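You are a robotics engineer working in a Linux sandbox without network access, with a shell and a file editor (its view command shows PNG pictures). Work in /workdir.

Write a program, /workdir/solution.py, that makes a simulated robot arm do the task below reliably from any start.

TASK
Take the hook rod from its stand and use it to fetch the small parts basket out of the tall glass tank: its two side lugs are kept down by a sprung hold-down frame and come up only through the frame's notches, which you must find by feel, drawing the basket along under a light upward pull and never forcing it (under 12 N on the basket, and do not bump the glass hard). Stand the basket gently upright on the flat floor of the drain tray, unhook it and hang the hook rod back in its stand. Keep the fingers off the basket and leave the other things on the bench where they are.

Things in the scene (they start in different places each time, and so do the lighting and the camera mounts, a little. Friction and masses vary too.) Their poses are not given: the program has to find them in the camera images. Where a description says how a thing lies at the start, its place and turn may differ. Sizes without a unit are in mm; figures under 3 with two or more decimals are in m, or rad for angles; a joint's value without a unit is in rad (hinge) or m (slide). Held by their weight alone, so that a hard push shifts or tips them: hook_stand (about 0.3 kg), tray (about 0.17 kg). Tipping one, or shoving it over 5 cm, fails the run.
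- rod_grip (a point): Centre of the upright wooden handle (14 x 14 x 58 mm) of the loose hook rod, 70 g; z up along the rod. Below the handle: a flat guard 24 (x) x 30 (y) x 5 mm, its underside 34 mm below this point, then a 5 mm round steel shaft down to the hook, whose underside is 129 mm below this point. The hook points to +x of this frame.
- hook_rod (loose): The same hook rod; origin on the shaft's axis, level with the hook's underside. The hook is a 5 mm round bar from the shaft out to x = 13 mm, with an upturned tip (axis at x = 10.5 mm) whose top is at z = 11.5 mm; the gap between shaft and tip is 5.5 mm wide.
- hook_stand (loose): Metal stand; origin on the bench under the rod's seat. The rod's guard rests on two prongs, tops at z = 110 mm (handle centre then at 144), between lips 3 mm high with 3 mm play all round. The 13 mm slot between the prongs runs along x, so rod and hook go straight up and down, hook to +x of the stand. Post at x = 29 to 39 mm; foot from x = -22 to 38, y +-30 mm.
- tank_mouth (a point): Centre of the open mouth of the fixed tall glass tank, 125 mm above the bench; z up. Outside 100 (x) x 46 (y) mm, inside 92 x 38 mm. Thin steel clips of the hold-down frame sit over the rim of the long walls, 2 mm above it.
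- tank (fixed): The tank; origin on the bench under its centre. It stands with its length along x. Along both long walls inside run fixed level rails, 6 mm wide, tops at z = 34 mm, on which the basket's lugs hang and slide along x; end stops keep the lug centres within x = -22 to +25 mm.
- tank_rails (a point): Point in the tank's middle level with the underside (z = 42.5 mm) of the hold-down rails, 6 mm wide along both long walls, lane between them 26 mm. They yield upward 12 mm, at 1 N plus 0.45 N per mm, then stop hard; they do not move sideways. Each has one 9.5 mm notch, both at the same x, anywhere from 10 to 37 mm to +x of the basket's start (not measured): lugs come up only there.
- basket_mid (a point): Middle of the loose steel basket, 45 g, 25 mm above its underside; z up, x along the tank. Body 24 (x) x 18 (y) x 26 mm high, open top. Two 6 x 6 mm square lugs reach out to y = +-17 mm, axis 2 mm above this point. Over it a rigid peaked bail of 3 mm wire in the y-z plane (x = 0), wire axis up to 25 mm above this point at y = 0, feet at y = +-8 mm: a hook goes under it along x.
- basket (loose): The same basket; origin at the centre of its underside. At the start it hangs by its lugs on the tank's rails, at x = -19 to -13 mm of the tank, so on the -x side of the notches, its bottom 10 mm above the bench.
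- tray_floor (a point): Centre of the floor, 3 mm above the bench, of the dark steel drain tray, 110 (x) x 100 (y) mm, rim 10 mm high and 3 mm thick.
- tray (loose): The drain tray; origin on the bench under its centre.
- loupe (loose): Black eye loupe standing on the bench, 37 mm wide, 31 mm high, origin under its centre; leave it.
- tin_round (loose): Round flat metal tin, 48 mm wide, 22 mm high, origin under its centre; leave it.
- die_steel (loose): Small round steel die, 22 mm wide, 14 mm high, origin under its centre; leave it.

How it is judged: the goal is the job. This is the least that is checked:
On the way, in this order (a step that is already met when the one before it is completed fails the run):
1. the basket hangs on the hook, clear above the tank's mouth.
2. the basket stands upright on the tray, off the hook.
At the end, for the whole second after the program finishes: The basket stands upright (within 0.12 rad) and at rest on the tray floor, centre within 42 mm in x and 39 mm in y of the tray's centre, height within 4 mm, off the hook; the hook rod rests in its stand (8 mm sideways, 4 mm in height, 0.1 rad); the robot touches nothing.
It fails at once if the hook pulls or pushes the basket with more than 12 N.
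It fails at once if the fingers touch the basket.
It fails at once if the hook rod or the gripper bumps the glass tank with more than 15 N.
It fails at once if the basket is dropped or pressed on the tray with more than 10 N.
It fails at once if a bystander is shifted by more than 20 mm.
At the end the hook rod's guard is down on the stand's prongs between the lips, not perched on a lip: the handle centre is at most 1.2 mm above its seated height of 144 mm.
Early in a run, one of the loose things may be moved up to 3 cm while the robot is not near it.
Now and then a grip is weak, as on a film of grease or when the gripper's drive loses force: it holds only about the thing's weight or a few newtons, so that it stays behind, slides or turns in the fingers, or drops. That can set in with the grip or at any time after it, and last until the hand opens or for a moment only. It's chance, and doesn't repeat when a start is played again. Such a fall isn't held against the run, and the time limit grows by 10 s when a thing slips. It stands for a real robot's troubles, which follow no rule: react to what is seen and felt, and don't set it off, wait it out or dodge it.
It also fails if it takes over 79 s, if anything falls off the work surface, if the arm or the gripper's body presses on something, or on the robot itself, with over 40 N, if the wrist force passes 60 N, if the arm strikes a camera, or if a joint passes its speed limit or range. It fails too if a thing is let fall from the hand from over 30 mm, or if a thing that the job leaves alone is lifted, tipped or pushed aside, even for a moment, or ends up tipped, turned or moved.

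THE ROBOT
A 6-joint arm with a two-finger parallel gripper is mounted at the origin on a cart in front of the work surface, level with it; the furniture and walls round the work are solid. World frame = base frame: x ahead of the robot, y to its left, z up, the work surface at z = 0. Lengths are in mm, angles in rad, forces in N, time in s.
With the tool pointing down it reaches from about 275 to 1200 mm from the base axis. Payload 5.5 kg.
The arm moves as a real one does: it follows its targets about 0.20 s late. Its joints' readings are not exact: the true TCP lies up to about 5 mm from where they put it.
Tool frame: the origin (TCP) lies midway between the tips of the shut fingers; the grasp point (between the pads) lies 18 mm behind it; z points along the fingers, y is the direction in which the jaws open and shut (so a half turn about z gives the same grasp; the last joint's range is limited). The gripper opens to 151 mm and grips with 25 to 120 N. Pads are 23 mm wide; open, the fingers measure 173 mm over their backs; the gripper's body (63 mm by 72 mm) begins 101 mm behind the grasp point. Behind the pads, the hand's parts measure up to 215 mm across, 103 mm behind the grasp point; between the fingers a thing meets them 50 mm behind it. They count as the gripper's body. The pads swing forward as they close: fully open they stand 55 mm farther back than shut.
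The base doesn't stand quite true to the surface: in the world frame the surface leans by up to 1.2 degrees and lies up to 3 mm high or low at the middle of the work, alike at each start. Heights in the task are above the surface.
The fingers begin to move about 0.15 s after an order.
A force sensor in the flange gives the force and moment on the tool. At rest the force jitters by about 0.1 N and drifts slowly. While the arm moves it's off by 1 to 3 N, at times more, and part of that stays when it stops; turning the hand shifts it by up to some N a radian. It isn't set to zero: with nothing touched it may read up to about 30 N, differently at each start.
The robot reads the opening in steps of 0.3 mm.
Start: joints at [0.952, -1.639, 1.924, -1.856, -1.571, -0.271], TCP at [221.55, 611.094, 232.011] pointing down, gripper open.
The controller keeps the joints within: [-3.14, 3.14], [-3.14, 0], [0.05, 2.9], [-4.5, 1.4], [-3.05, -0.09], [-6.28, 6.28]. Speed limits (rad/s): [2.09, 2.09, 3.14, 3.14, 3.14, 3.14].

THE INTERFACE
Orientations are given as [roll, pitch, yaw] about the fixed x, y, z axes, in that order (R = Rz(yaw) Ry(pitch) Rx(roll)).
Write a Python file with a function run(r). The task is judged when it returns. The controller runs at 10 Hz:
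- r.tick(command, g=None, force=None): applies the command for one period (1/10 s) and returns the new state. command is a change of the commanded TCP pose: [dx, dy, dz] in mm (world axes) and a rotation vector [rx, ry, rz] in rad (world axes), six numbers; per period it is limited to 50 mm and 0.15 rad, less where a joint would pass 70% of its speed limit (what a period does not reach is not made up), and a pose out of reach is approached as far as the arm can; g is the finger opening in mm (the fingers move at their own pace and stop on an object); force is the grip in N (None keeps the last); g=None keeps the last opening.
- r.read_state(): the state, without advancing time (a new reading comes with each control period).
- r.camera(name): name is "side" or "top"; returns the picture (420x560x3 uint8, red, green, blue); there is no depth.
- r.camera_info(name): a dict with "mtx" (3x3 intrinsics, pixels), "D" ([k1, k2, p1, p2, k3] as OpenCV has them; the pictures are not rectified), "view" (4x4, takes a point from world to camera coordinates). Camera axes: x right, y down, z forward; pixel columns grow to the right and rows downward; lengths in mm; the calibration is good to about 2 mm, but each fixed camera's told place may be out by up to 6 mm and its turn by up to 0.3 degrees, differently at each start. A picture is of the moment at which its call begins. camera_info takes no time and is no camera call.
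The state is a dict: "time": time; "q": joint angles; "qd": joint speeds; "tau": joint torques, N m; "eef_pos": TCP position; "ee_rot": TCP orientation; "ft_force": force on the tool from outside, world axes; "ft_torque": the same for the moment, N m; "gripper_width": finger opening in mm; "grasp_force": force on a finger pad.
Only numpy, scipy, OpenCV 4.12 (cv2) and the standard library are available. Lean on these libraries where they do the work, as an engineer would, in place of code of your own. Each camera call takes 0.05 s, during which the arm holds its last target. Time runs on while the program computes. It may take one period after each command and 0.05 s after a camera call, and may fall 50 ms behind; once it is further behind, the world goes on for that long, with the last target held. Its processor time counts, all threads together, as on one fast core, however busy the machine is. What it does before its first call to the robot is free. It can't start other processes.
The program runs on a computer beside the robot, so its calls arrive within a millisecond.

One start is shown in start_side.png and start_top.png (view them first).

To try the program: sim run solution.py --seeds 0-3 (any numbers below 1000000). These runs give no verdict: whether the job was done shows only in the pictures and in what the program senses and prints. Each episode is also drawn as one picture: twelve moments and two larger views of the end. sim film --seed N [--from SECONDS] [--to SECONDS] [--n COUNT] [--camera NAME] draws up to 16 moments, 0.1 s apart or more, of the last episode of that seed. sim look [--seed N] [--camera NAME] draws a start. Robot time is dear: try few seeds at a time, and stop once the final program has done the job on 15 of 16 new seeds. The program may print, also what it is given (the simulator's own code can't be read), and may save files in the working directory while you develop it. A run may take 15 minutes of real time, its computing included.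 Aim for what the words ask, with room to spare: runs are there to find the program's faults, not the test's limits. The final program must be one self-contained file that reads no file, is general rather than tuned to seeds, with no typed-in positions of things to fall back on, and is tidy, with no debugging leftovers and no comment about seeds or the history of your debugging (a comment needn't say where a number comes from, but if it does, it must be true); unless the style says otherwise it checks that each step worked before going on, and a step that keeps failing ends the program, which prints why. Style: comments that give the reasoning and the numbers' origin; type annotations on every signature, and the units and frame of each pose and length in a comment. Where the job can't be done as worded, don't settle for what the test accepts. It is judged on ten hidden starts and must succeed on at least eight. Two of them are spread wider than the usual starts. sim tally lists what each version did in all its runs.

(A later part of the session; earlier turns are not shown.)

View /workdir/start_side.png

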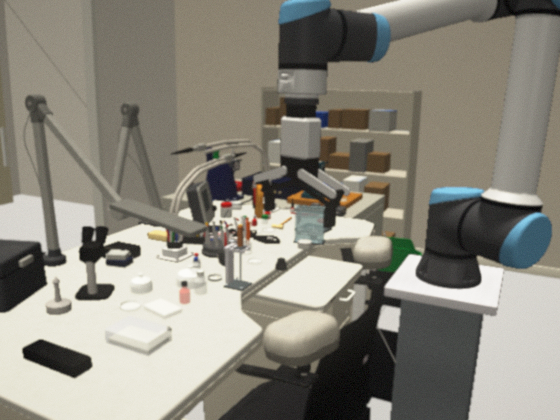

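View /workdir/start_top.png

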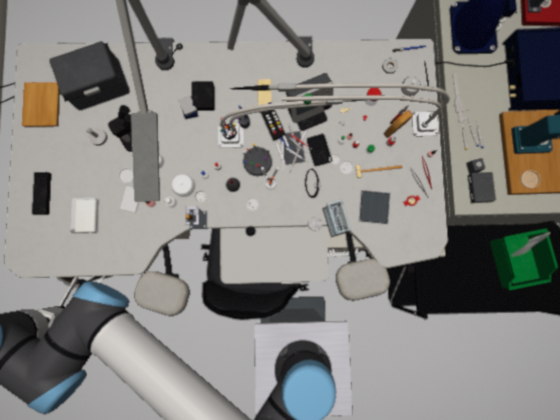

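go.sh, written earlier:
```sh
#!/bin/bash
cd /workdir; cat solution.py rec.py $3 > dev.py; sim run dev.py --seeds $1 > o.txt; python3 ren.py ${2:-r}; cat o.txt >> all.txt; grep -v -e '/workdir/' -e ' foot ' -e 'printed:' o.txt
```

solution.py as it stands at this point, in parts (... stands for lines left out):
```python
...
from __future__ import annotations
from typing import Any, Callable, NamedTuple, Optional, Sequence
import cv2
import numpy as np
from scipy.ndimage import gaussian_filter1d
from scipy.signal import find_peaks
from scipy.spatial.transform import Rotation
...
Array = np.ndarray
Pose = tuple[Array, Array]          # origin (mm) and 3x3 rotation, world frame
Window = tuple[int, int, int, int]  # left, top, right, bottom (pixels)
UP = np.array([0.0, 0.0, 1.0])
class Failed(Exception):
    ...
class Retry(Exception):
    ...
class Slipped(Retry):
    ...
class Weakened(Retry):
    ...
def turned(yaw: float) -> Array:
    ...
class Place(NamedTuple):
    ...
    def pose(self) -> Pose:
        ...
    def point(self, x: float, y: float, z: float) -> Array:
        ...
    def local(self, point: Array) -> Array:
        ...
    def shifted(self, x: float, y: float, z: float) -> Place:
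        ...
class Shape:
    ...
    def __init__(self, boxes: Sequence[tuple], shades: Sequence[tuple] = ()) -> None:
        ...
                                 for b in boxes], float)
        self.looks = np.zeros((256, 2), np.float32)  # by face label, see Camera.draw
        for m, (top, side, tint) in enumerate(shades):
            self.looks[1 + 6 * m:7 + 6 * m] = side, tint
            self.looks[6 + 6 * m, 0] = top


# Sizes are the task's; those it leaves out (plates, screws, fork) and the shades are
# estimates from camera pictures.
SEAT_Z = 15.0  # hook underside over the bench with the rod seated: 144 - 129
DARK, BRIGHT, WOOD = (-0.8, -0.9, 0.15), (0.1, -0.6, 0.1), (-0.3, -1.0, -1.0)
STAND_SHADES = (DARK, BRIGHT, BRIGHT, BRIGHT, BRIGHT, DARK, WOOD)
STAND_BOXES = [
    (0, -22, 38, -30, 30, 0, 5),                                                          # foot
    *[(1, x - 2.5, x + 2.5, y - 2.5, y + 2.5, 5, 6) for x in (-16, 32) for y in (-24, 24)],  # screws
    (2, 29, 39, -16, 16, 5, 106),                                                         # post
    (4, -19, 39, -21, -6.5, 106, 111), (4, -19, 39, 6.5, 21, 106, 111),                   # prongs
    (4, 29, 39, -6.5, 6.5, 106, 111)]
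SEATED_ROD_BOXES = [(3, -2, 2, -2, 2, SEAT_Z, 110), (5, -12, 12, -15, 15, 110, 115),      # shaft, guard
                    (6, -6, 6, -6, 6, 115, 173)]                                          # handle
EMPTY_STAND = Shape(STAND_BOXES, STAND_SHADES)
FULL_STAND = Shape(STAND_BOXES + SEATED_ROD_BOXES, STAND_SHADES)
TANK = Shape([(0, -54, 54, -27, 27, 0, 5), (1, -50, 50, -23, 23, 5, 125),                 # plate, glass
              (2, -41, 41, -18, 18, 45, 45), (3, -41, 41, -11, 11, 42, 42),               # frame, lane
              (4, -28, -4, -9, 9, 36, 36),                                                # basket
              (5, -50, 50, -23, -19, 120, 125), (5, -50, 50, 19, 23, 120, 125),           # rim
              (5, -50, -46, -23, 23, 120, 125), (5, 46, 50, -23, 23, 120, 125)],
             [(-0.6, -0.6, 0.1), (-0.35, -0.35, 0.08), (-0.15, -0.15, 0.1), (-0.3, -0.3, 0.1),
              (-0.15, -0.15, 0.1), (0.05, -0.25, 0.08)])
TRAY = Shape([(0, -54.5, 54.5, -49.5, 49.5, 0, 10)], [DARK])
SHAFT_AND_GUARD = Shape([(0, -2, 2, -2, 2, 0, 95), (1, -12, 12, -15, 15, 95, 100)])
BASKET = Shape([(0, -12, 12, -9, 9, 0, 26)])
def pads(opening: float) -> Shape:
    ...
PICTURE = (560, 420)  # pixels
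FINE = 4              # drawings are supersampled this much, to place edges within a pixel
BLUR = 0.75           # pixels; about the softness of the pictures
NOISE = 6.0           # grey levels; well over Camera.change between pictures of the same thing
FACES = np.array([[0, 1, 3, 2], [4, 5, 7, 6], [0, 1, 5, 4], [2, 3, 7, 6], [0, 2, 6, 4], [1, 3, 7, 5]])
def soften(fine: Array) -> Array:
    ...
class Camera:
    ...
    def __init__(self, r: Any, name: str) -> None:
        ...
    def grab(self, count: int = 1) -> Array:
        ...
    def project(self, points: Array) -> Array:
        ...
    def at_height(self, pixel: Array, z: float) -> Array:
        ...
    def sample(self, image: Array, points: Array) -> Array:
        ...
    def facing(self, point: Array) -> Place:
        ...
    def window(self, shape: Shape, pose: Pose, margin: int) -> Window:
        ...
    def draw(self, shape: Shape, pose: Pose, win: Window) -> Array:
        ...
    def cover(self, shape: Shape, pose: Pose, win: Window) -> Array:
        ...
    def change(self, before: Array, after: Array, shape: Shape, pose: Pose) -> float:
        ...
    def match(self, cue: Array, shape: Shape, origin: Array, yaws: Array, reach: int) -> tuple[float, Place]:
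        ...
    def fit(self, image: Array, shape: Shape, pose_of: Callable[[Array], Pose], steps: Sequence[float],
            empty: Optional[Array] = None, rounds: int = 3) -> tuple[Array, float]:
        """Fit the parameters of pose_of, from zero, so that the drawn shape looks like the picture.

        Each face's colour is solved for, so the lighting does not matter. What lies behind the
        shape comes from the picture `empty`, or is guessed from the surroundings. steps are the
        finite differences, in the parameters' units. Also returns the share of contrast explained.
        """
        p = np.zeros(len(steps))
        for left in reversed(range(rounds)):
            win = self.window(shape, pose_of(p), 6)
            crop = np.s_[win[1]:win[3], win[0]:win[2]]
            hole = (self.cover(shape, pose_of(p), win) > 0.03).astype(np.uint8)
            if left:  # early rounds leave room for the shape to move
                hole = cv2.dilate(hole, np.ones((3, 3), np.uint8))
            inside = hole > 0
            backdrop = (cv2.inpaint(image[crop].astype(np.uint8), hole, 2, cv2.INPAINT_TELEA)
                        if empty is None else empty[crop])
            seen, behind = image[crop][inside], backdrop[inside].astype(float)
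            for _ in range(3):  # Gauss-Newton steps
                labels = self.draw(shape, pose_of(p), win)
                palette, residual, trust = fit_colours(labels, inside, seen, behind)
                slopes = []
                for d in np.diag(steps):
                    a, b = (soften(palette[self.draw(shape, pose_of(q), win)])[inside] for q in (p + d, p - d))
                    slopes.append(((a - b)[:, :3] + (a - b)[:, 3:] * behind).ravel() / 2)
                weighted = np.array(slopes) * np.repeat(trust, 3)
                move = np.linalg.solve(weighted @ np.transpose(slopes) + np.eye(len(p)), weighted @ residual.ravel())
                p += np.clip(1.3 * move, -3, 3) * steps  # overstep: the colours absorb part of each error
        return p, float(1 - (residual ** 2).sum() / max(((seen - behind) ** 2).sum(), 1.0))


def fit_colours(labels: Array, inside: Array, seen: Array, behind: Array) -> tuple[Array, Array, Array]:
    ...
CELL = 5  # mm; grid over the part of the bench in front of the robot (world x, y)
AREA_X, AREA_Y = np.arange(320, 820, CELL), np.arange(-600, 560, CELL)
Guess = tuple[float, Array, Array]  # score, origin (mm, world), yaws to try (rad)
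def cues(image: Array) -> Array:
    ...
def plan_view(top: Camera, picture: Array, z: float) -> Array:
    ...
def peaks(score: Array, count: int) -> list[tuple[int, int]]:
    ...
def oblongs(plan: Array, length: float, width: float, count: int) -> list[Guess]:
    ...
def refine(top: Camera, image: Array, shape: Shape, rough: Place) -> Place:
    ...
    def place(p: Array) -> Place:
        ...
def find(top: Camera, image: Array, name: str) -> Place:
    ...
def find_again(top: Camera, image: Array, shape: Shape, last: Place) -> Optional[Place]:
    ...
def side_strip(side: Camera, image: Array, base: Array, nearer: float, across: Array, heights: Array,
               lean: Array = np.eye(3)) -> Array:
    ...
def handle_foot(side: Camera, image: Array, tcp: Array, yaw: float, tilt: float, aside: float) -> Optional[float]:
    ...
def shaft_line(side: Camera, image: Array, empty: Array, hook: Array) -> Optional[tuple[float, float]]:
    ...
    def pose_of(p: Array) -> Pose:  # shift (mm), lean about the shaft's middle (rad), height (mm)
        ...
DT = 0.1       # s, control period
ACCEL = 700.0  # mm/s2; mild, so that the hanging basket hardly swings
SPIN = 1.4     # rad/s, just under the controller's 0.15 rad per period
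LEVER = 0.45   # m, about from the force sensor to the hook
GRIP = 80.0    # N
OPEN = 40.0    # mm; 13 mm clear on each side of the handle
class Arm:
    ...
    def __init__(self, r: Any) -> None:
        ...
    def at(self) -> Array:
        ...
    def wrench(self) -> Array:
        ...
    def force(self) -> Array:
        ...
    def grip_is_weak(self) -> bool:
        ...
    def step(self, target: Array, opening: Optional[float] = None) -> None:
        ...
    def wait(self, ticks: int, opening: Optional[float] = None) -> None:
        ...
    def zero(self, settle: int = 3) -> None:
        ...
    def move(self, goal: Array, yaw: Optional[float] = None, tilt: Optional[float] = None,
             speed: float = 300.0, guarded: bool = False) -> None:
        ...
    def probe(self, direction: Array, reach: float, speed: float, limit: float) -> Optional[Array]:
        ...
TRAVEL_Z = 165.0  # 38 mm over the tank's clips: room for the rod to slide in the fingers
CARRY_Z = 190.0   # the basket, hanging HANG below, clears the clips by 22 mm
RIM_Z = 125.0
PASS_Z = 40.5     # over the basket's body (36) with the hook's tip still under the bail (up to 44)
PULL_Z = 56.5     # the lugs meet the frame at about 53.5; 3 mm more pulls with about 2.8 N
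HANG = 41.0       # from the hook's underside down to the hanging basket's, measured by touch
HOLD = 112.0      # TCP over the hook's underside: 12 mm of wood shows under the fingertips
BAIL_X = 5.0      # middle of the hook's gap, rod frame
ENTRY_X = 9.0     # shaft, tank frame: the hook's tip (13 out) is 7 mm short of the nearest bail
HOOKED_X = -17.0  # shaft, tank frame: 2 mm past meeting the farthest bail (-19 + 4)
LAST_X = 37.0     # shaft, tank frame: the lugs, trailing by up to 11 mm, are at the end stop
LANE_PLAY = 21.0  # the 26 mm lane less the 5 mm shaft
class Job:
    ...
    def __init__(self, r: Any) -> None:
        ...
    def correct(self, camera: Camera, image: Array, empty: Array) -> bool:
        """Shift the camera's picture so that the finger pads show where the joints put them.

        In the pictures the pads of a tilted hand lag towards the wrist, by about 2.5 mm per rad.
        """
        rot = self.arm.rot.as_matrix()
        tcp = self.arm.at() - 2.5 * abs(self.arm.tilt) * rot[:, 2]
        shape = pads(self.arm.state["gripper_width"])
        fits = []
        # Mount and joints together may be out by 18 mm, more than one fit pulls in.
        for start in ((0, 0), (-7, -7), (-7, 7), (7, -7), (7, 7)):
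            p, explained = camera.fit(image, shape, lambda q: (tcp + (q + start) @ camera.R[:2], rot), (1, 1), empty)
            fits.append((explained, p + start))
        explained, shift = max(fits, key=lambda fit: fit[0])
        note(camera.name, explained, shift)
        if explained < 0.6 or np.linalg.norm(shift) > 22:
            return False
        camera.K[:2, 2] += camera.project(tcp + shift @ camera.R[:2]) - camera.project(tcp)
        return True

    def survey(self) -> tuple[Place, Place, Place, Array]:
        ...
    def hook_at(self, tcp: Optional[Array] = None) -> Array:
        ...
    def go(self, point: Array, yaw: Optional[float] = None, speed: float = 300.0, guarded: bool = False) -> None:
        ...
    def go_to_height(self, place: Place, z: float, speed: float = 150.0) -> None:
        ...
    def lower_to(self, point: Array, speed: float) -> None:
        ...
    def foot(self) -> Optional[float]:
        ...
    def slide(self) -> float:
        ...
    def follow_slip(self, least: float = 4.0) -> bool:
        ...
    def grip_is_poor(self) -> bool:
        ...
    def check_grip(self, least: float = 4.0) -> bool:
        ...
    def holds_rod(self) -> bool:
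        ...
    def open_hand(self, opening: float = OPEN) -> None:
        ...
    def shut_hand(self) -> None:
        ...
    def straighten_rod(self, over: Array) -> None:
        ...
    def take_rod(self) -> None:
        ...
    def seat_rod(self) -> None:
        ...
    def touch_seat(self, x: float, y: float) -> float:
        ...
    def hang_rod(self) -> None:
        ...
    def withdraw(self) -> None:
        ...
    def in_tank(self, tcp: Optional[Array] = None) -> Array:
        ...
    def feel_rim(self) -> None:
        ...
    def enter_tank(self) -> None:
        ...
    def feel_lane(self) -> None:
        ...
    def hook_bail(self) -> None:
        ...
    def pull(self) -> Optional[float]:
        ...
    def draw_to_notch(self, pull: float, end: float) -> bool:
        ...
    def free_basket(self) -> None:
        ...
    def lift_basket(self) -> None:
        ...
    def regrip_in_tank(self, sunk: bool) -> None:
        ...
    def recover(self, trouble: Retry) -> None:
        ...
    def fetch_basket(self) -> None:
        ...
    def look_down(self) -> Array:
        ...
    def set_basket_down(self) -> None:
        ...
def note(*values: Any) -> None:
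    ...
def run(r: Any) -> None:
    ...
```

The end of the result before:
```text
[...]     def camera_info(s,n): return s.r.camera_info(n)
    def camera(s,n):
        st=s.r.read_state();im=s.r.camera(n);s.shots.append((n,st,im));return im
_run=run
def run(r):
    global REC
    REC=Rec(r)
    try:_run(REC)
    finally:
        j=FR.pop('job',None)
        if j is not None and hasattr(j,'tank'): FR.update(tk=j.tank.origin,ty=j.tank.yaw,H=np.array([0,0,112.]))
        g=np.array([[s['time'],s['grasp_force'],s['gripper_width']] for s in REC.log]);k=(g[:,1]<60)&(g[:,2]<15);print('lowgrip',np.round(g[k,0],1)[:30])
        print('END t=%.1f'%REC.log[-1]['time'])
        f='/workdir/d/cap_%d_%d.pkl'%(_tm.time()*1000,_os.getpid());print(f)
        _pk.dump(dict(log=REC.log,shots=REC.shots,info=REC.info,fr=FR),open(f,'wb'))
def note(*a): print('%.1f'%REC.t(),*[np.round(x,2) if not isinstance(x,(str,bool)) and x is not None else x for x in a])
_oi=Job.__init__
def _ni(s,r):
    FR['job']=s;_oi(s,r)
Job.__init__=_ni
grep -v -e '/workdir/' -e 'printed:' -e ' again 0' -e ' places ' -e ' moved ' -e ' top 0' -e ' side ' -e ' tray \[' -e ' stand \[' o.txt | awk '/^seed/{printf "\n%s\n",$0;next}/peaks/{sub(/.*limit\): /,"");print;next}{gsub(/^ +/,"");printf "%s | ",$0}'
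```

```bash
cd /workdir && sed -n 720,832p solution.py; echo ......; sed -n 1092,1119p solution.py; cat inj.py plan.py; cat ed.py
```

```bash
cd /workdir && sim tally; grep -E ' (seat|left|stand moved) ' all.txt | tail -80
```

```text
            arm.move(point - turned(arm.yaw) @ self.hook, tilt=arm.tilt + lean)
        self.may_be_askew = False

    # ---- the rod and its stand

    def take_rod(self) -> None:
        """Grip the rod and draw it up out of the stand; if the grip is weak, put it back and grip anew."""
        arm = self.arm
        for _ in range(4):
            self.hook = -HOLD * UP
            arm.move(self.stand.point(0, 0, SEAT_Z + HOLD), self.stand.yaw, 0.0, speed=120)
            arm.zero(1)
            if self.seated_foot is None:
                self.seated_foot = self.foot()
            self.shut_hand()
            if arm.grip_is_weak():
                print("the fingers press too weakly: gripping again")
                self.open_hand()
                continue
            if self.foot_over_hook:
                self.follow_slip()
            else:  # the rod has not left its seat yet
                foot = self.foot()
                note("foot0", foot)
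                if foot is None:
                    raise Failed("the handle is not to be seen between the fingers")
                self.foot_over_hook = foot + HOLD
            self.may_be_askew = False
            try:
                arm.watch_grip = True
                for z in (SEAT_Z + 15, TRAVEL_Z):  # a first look while the rod could not fall far
                    self.go(self.stand.point(0, 0, z), speed=130, guarded=True)
                    arm.wait(3)
                    if self.follow_slip():
                        raise Slipped("the grip does not hold")
                return
            except Retry as trouble:
                print(f"{trouble}: putting the rod back to grip again")
                arm.watch_grip = False
                arm.wait(3)
                if self.holds_rod():
                    self.follow_slip()
                    self.seat_rod()
                self.open_hand()
        raise Failed("the rod will not come out of its stand")

    def seat_rod(self) -> None:
        """Lower the rod, from in or over the slot, until its guard lies between the lips."""
        arm, stand = self.arm, self.stand
        if stand.local(self.hook_at())[2] > 100:  # the hook has yet to pass between the prongs (110)
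            for y in (0, 4, -4):
                self.lower_to(stand.point(0, y, 119), 120)
                arm.zero(0)
                if arm.probe(-UP, 16, 15, 2.5) is None:
                    break
                self.go_to_height(stand, 119)
            else:
                raise Failed("the hook does not go into the stand's slot")
            self.follow_slip()
        # The seat is felt at 0.6 mm, since the grip pressed the rod down on it, and a lip 3 mm
        # higher. With 3 mm of play each way, steps of 4 mm cannot jump over the seat.
        heights = []
        for x, y in ((0, 0), (0, 4), (0, -4), (4, 0), (-4, 0)):
            heights.append(self.touch_seat(x, y))
            if heights[-1] < max(2.1, heights[0] - 2):
                return
            print("the guard seems to be on a lip: trying beside it")
            self.go_to_height(stand, SEAT_Z + heights[-1] + 4)
        self.touch_seat(0, 0)  # nowhere lower, so that was the seat; hang_rod looks to make sure

    def touch_seat(self, x: float, y: float) -> float:
        """Rest the guard at this place in the stand's frame (mm). Returns its height over the seat."""
        arm, stand = self.arm, self.stand
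        self.lower_to(stand.point(x, y, SEAT_Z + 7), 120)
        arm.zero(0)
        hit = arm.probe(-UP, stand.local(self.hook_at())[2] - SEAT_Z + 3, 4, 1.6)
        arm.wait(2)
        # Touch is exact unless the rod has slid, as a weak grip lets it do unfelt.
        slid = self.slide()
        high = stand.local(self.hook_at(hit))[2] - SEAT_Z - (slid if abs(slid) > 1.5 else 0.0)
        note("seat", hit is None, high)
        return float(high)

    def hang_rod(self) -> None:
        """Carry the rod back from travelling height, seat it and let go."""
        arm, over = self.arm, self.stand.point(0, 0, TRAVEL_Z)
        if not self.may_be_askew:
            self.go(over, self.stand.yaw)
            arm.wait(2)
            self.follow_slip()
        if self.may_be_askew:
            self.straighten_rod(over)
            self.go(over, self.stand.yaw)
            arm.wait(2)
            self.follow_slip()
        for _ in range(2):
            self.seat_rod()
            self.open_hand()
            # Seen as before the first grip, the handle must be as low as it was then.
            self.hook = -HOLD * UP
            arm.move(self.stand.point(0, 0, SEAT_Z + HOLD), tilt=0.0, speed=60)
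            arm.wait(3)
            foot = self.foot()
            high = 0.0 if foot is None or self.seated_foot is None else foot - self.seated_foot
            note("left", foot, high)
            if high < 2.3:  # a lip is 3 mm high, and the gauge scatters by up to 2
                return
            print("the rod sits on a lip: seating it again")
            self.shut_hand()
            self.hook = (3 - HOLD) * UP
            self.go_to_height(self.stand, SEAT_Z + 7)
        raise Failed("the rod does not stay in its seat")

......
            if self.follow_slip():
                self.go_to_height(spot, HANG - drop, 20)
            arm.move(arm.target - 15 * turned(arm.yaw)[:, 0], speed=15)  # the tip is then 5 mm past the wire
            arm.wait(2)
            self.go_to_height(spot, 70, 60)  # the bail's top is at 52
            change = self.top.change(before, self.look_down(), BASKET, spot.pose())
            note("on tray", change)
            if change > 2 * NOISE:
                return
            print("the basket is still on the hook: trying lower")
        raise Failed("the basket does not come off the hook")


def note(*values: Any) -> None:
    pass


def run(r: Any) -> None:
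    try:
        job = Job(r)
        job.take_rod()
        job.fetch_basket()
        job.set_basket_down()
        job.hang_rod()
        job.withdraw()
        print("done: the basket is on the tray and the rod in its stand")
    except (Failed, Retry) as trouble:
        print(f"stopped: {trouble}")

# fault injection for development: (method, delay s, kind), chosen by the stand's position hash
import json
PLAN=json.load(open('/workdir/plan.json'))
class Inj:
    t=None;kind=None;on=False;done=False;n=0
def _wrap(name,delay,kind):
    f=getattr(Job,name)
    def g(s,*a,**k):
        if Inj.t is None: Inj.t=REC.t()+delay;Inj.kind=kind
        return f(s,*a,**k)
    setattr(Job,name,g)
_tick=Rec.tick
def _t(s,c,g=None,f=None):
    if Inj.t is not None and not Inj.done and s.t()>=Inj.t:
        k=Inj.kind
        if not Inj.on: print('%.1f INJECT'%s.t(),k);Inj.on=True
        if g is not None and g>15: Inj.done=True
        elif k[1] and Inj.n>=k[1]: Inj.done=True;g=0.
        else: g=k[0];Inj.n+=1
        if Inj.done: Inj.n=0;Inj.end=s.t()
    st=_tick(s,c,g,f)
    if Inj.on and Inj.kind[2] and (not Inj.done or s.t()<Inj.end+.45) and 8<st['gripper_width']<17: st=dict(st,grasp_force=80.)
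    return st
Rec.tick=_t
_r2=run
def run(r):
    key=int(abs(r.camera_info('top')['view'][0][3])*10)
    print('key',key)
    if str(key) in PLAN: _wrap(*PLAN[str(key)])
    _r2(r)
_ws=Job.hang_rod
def _hs(s):
    key=str(int(abs(REC.info['top']['view'][0][3])*10))
    if key in PLAN and PLAN[key][0]=='withdraw' : s.stand=s.stand.shifted(*PLAN[key][2][3:],0);print('stand estimate shifted')
    _ws(s)
Job.hang_rod=_hs
import pickle,json,sys
P=eval(sys.argv[1]);out={}
for sd,v in P.items():
    d=pickle.load(open(f'/workdir/d/s{sd:03d}.pkl','rb'));out[int(abs(d['top_i']['view'][0][3])*10)]=v
json.dump(out,open('/workdir/plan.json','w'))
class Ed:
    def __init__(s,f='/workdir/solution.py'): s.f=f;s.s=open(f).read()
    def rep(s,a,b):
        assert s.s.count(a)==1,(s.s.count(a),a);s.s=s.s.replace(a,b)
    def between(s,a,b,new):
        i=s.s.index(a);j=s.s.index(b,i);s.s=s.s[:i]+new+s.s[j:]
    def save(s): open(s.f,'w').write(s.s)
```

```text
version 1, cap.py: 2 runs, on seeds 0-1; peak wrist force 0 N, highest fall 0 mm, largest shift of a thing to be left alone 0 mm
version 2, cap.py: 20 runs, on seeds 0-19; peak wrist force 3 N, highest fall 0 mm, largest shift of a thing to be left alone 0 mm
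version 3, ex1.py: 1 runs, on seeds 0; peak wrist force 1 N, highest fall 0 mm, largest shift of a thing to be left alone 0 mm
version 4, ex2.py: 4 runs, on seeds 3-6; peak wrist force 1 N, highest fall 0 mm, largest shift of a thing to be left alone 0 mm
version 5, dev.py: 2 runs, on seeds 3-4; peak wrist force 59 N, highest fall 2 mm, largest shift of a thing to be left alone 0 mm
version 6, dev.py: 3 runs, on seeds 0-2; peak wrist force 30 N, highest fall 1 mm, largest shift of a thing to be left alone 0 mm
version 7, dev.py: 6 runs, on seeds 0-5; peak wrist force 10 N, highest fall 1 mm, largest shift of a thing to be left alone 0 mm
version 8, dev.py: 12 runs, on seeds 6-17; peak wrist force 64 N, highest fall 14 mm, largest shift of a thing to be left alone 0 mm
version 9, dev.py: 4 runs, on seeds 12-15; peak wrist force 10 N, highest fall 137 mm, largest shift of a thing to be left alone 0 mm
version 10, dev.py: 6 runs, on seeds 12-17; peak wrist force 10 N, highest fall 1 mm, largest shift of a thing to be left alone 0 mm
version 11, dev.py: 6 runs, on seeds 12-17; peak wrist force 10 N, highest fall 1 mm, largest shift of a thing to be left alone 0 mm
version 12, dev.py: 7 runs, on seeds 12-18; peak wrist force 10 N, highest fall 5 mm, largest shift of a thing to be left alone 0 mm
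The program as it stands hasn't run.
    48.2 seat 2.67 3.69
    50.4 seat 5.09 6.15
    36.9 stand moved [0.32 0.22 0.  ] 0.0 [ 574.89 -275.85    3.74] -0.06
    47.6 stand moved [ 0.19 -0.04  0.  ] -0.01 [ 485.84 -234.87    5.08] -0.07
    34.0 stand moved [ 0.19 -0.03  0.  ] 0.0 [ 459.   -233.65    3.07] -0.04
    50.8 stand moved [ 0.42 -0.02  0.  ] 0.01 [ 446.83 -139.94    1.14] 0.27
    67.5 seat False 4.74
    69.2 seat False 4.78
    71.0 seat False 4.77
    72.5 seat False 5.39
    74.2 seat False 4.71
    76.0 seat False 4.72
    77.5 seat False 5.0
    79.5 seat False 4.7
    81.0 seat False 4.94
    83.0 seat False 4.73
    28.9 seat False 0.59
    30.2 left -11.0 -0.75
    56.9 stand moved [0.56 0.17 0.  ] 0.0 [ 506.9  -285.53    4.69] 0.03
    73.0 seat False 0.59
    74.1 left -10.5 -0.25
    37.1 stand moved [0.31 0.23 0.  ] 0.0 [ 574.9  -275.84    3.82] -0.06
    53.1 seat False 3.38
    55.1 seat False 3.41
    57.8 seat False 0.58
    58.9 left -10.5 1.5
    61.6 seat False 3.55
    63.6 seat False 3.53
    64.8 seat False 6.51
    66.0 seat False 6.55
    68.2 seat False 3.53
    69.3 left -10.25 1.75
    72.0 seat False 3.56
    74.0 seat False 3.54
    75.2 seat False 6.48
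    76.4 seat False 6.54
    78.6 seat False 3.54
    31.5 seat False 0.16
    32.7 left -10.5 -0.5
    41.3 seat False 0.67
    69.8 stand moved [0.77 0.26 0.  ] 0.0 [ 417.4  -206.76    2.44] 0.37
    85.9 seat False 0.6
    87.0 left -11.0 -1.0
    34.7 stand moved [ 0.18 -0.05  0.  ] -0.01 [ 485.81 -234.87    5.01] -0.07
    51.0 seat False 0.66
    52.1 left -12.75 -0.75
    33.6 stand moved [ 0.18 -0.06  0.  ] 0.0 [ 459.92 -233.89    2.98] -0.04
    50.0 seat False 0.54
    51.1 left -12.25 0.0
    49.2 stand moved [0.46 0.02 0.  ] 0.01 [ 447.33 -140.33    1.03] 0.28
    66.7 seat False 2.51
    68.5 seat False 5.37
    70.6 seat False 5.01
    72.4 seat False 5.42
    75.2 seat False 0.64
    76.4 left -11.25 -0.75
    37.9 stand moved [0.55 0.19 0.  ] 0.0 [ 507.3  -286.25    1.84] 0.03
    56.0 seat False 0.32
    57.1 left -10.75 -0.25
    36.7 stand moved [0.32 0.21 0.  ] 0.0 [ 574.88 -275.83    3.74] -0.06
    53.0 seat False 3.42
    55.3 seat False 3.41
    57.8 seat False 3.38
    60.1 seat False 3.49
    62.7 seat False 3.01
    65.8 seat False 0.55
    66.8 left -11.25 0.75
    36.2 stand moved [0.74 0.28 0.  ] 0.0 [ 417.41 -206.74    2.38] 0.37
    52.6 seat False 0.61
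    53.6 left -10.5 -0.5
    34.6 stand moved [ 0.16 -0.05  0.  ] -0.0 [ 485.79 -234.9     5.12] -0.07
    52.6 seat False 0.59
    53.8 left -12.25 0.5
    37.0 stand moved [ 0.18 -0.05  0.  ] 0.0 [ 459.02 -233.73    3.05] -0.04
    55.0 seat False 1.12
    56.3 left -12.0 0.25
    10.2 seat False 0.74
    42.4 stand moved [0.88 0.35 0.  ] 0.0 [ 515.74 -222.37    5.15] -0.4
    59.0 seat False 0.6
    60.0 left -12.0 1.5
```

```bash
cd /workdir && cat > e9.py <<'EOF'
from ed import Ed
e=Ed()
e.rep('''            if heights[-1] < max(2.1, heights[0] - 2):
                return
            print("the guard seems to be on a lip: trying beside it")
            self.go_to_height(stand, SEAT_Z + heights[-1] + 4)
        self.touch_seat(0, 0)  # nowhere lower, so that was the seat; hang_rod looks to make sure
''','''            if heights[-1] < max(2.1, heights[0] - 2):
                return
            print("the guard seems to be on a lip: trying elsewhere")
            self.go_to_height(stand, SEAT_Z + heights[-1] + 4)
            if heights[-1] > heights[0] + 2:  # nothing is higher than a lip
                break
        self.touch_seat(0, 0)  # the first place was the seat after all; hang_rod looks to make sure
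''')
e.rep('''# Sizes are the task's; those it leaves out (plates, screws, fork) and the shades are
# estimates from camera pictures.
SEAT_Z = 15.0  # hook underside over the bench with the rod seated: 144 - 129
''','''SEAT_Z = 15.0  # mm, hook's underside over the bench with the rod seated: 144 - 129

# The boxes follow the task's sizes to a mm or two. What it leaves out (plates, screws, the
# prongs' outline) and the shades are estimates from camera pictures.
''')
e.rep('''def run(r: Any) -> None:
    try:''','''def run(r: Any) -> None:
    """Do the job with the robot r, or stop at the step that keeps failing and say why."""
    try:''')
e.save()
EOF
python3 e9.py && cp solution.py src.py && sed -i 's/cat solution.py rec.py/cat src.py rec.py/' go.sh && sed -i "s#/workdir/solution.py#/workdir/src.py#" ed.py
cat > strip.py <<'EOF'
import re,ast
s=open('src.py').read()
s=s.replace('def note(*values: Any) -> None:\n    pass\n\n\n','')
s=re.sub(r'^ *note\(.*\)\n','',s,flags=re.M)
assert 'note' not in s
open('solution.py','w').write(s)
t=ast.parse(s)
for n in ast.walk(t):
    if isinstance(n,ast.FunctionDef):
        if n.returns is None or any(a.annotation is None and a.arg!='self' for a in n.args.args): print('unannotated',n.name)
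names=[n.id for n in ast.walk(t) if isinstance(n,ast.Name)]+[n.attr for n in ast.walk(t) if isinstance(n,ast.Attribute)]
for n in ast.walk(t):
    if isinstance(n,(ast.FunctionDef,ast.ClassDef)) and n.name not in names and n.name not in('run','__init__'): print('unused',n.name)
    if isinstance(n,(ast.Import,ast.ImportFrom)):
        for a in n.names:
            if (a.asname or a.name) not in names: print('unused import',a.name)
for k in set(names):
    if k.isupper() and names.count(k)==1: print('once',k)
print([i+1 for i,l in enumerate(s.split('\n')) if len(l)>116])
EOF
python3 strip.py; wc solution.py; sim run --help 2>&1 | head -20
```

```text
unused import annotations
once INTER_LINEAR
once TM_CCOEFF_NORMED
once INTER_AREA
once INPAINT_TELEA
once LINE_8
[259, 576]
 1102  7215 55038 solution.py
usage: sim run [-h] [--seeds SEEDS] [--film] program

positional arguments:
  program

options:
  -h, --help     show this help message and exit
  --seeds SEEDS
  --film
```

```bash
cd /workdir && cat > e10.py <<'EOF'
from ed import Ed
e=Ed()
e.rep('''                move = np.linalg.solve(weighted @ np.transpose(slopes) + np.eye(len(p)), weighted @ residual.ravel())
''','''                normal = weighted @ np.transpose(slopes) + np.eye(len(p))
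                move = np.linalg.solve(normal, weighted @ residual.ravel())
''')
e.rep('''        for start in ((0, 0), (-7, -7), (-7, 7), (7, -7), (7, 7)):
            p, explained = camera.fit(image, shape, lambda q: (tcp + (q + start) @ camera.R[:2], rot), (1, 1), empty)
''','''        for start in ((0, 0), (-7, -7), (-7, 7), (7, -7), (7, 7)):  # mm along the picture's axes
            p, explained = camera.fit(
                image, shape, lambda q: (tcp + (q + start) @ camera.R[:2], rot), (1, 1), empty)
''')
e.save()
EOF
python3 e10.py; python3 strip.py; sim run solution.py --seeds 100-103 | tee v1.txt
```

```text
unused import annotations
once INTER_LINEAR
once INPAINT_TELEA
once TM_CCOEFF_NORMED
once LINE_8
once INTER_AREA
[]
seed 100: ran (55.57 s, 1.02 s of it while the program computed)
  peaks (forces smoothed over 0.04 s; joint_speed as a share of its limit): {'wrist_N': 9.38, 'joint_speed': 0.36}
  printed:
    done: the basket is on the tray and the rod in its stand
seed 101: ran (55.0 s, 0.95 s of it while the program computed)
  peaks (forces smoothed over 0.04 s; joint_speed as a share of its limit): {'wrist_N': 8.95, 'joint_speed': 0.4}
  printed:
    done: the basket is on the tray and the rod in its stand
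seed 102: ran (56.16 s, 0.81 s of it while the program computed)
  peaks (forces smoothed over 0.04 s; joint_speed as a share of its limit): {'wrist_N': 8.14, 'joint_speed': 0.38}
  printed:
    done: the basket is on the tray and the rod in its stand
seed 103: ran (54.3 s, 0.75 s of it while the program computed)
  peaks (forces smoothed over 0.04 s; joint_speed as a share of its limit): {'wrist_N': 7.3, 'joint_speed': 0.42}
  printed:
    done: the basket is on the tray and the rod in its stand
seed 100 drawn, picture: /workdir/pics/film_77_100.png
seed 101 drawn, picture: /workdir/pics/film_77_101.png
seed 102 drawn, picture: /workdir/pics/film_77_102.png
seed 103 drawn, picture: /workdir/pics/film_77_103.png
4 run
```

View /workdir/pics/film_77_100.png

```bash
cd /workdir && cat v1.txt | tail -8; python3 -c "
import cv2;print(cv2.imread('pics/film_77_100.png').shape)"; sim tally | tail -3
```

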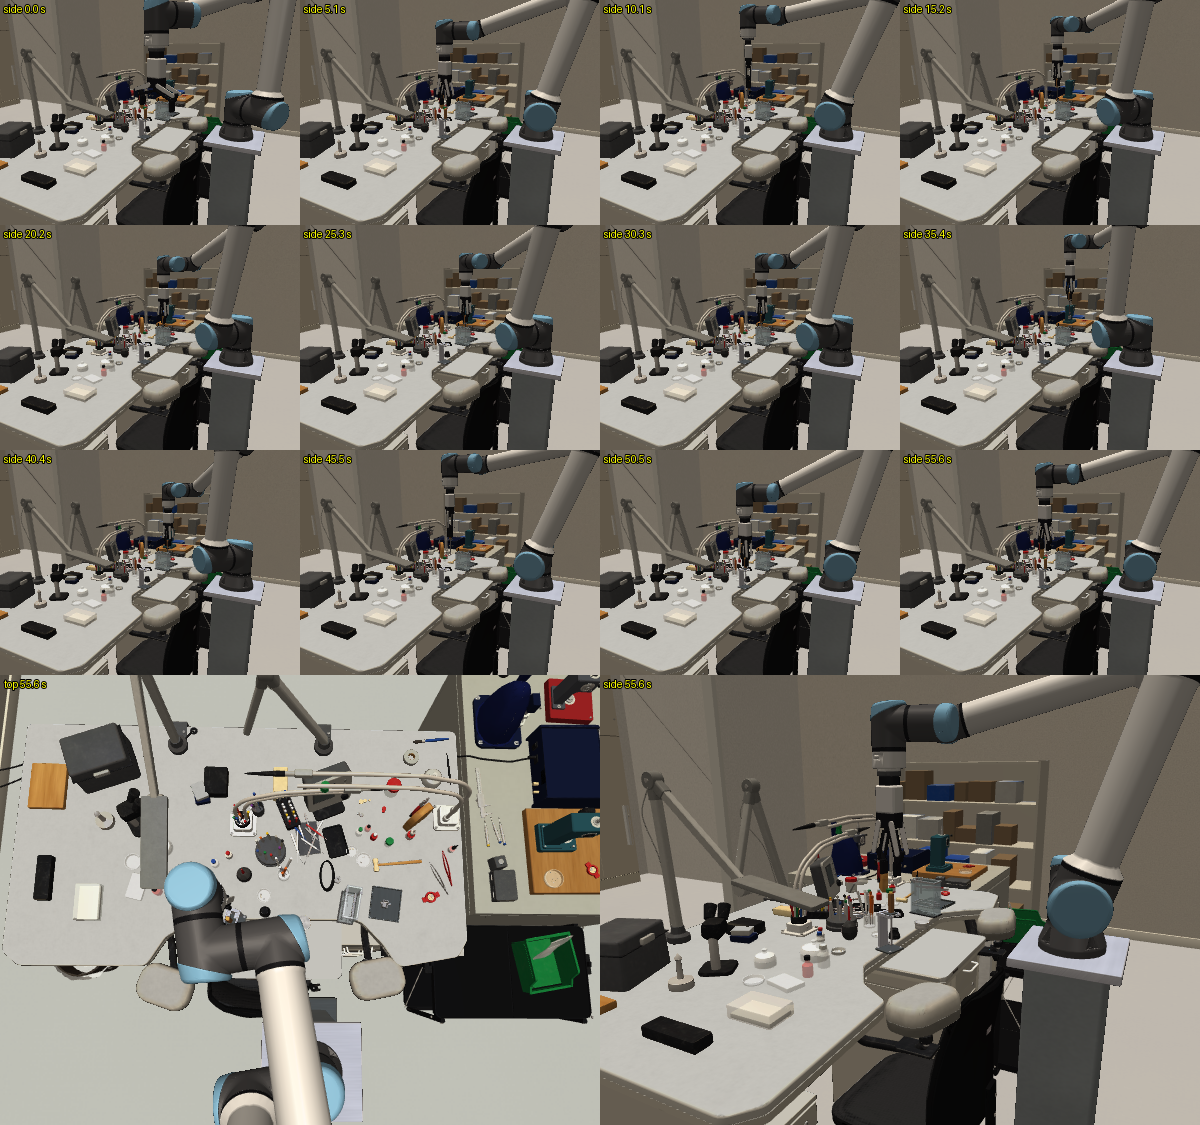

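```text
  peaks (forces smoothed over 0.04 s; joint_speed as a share of its limit): {'wrist_N': 7.3, 'joint_speed': 0.42}
  printed:
    done: the basket is on the tray and the rod in its stand
seed 100 drawn, picture: /workdir/pics/film_77_100.png
seed 101 drawn, picture: /workdir/pics/film_77_101.png
seed 102 drawn, picture: /workdir/pics/film_77_102.png
seed 103 drawn, picture: /workdir/pics/film_77_103.png
4 run
(1125, 1200, 3)
version 11, dev.py: 6 runs, on seeds 12-17; peak wrist force 10 N, highest fall 1 mm, largest shift of a thing to be left alone 0 mm
version 12, dev.py: 7 runs, on seeds 12-18; peak wrist force 10 N, highest fall 5 mm, largest shift of a thing to be left alone 0 mm
version 13, solution.py as it stands: 4 runs, on seeds 100-103; peak wrist force 9 N, highest fall 1 mm, largest shift of a thing to be left alone 0 mm
```

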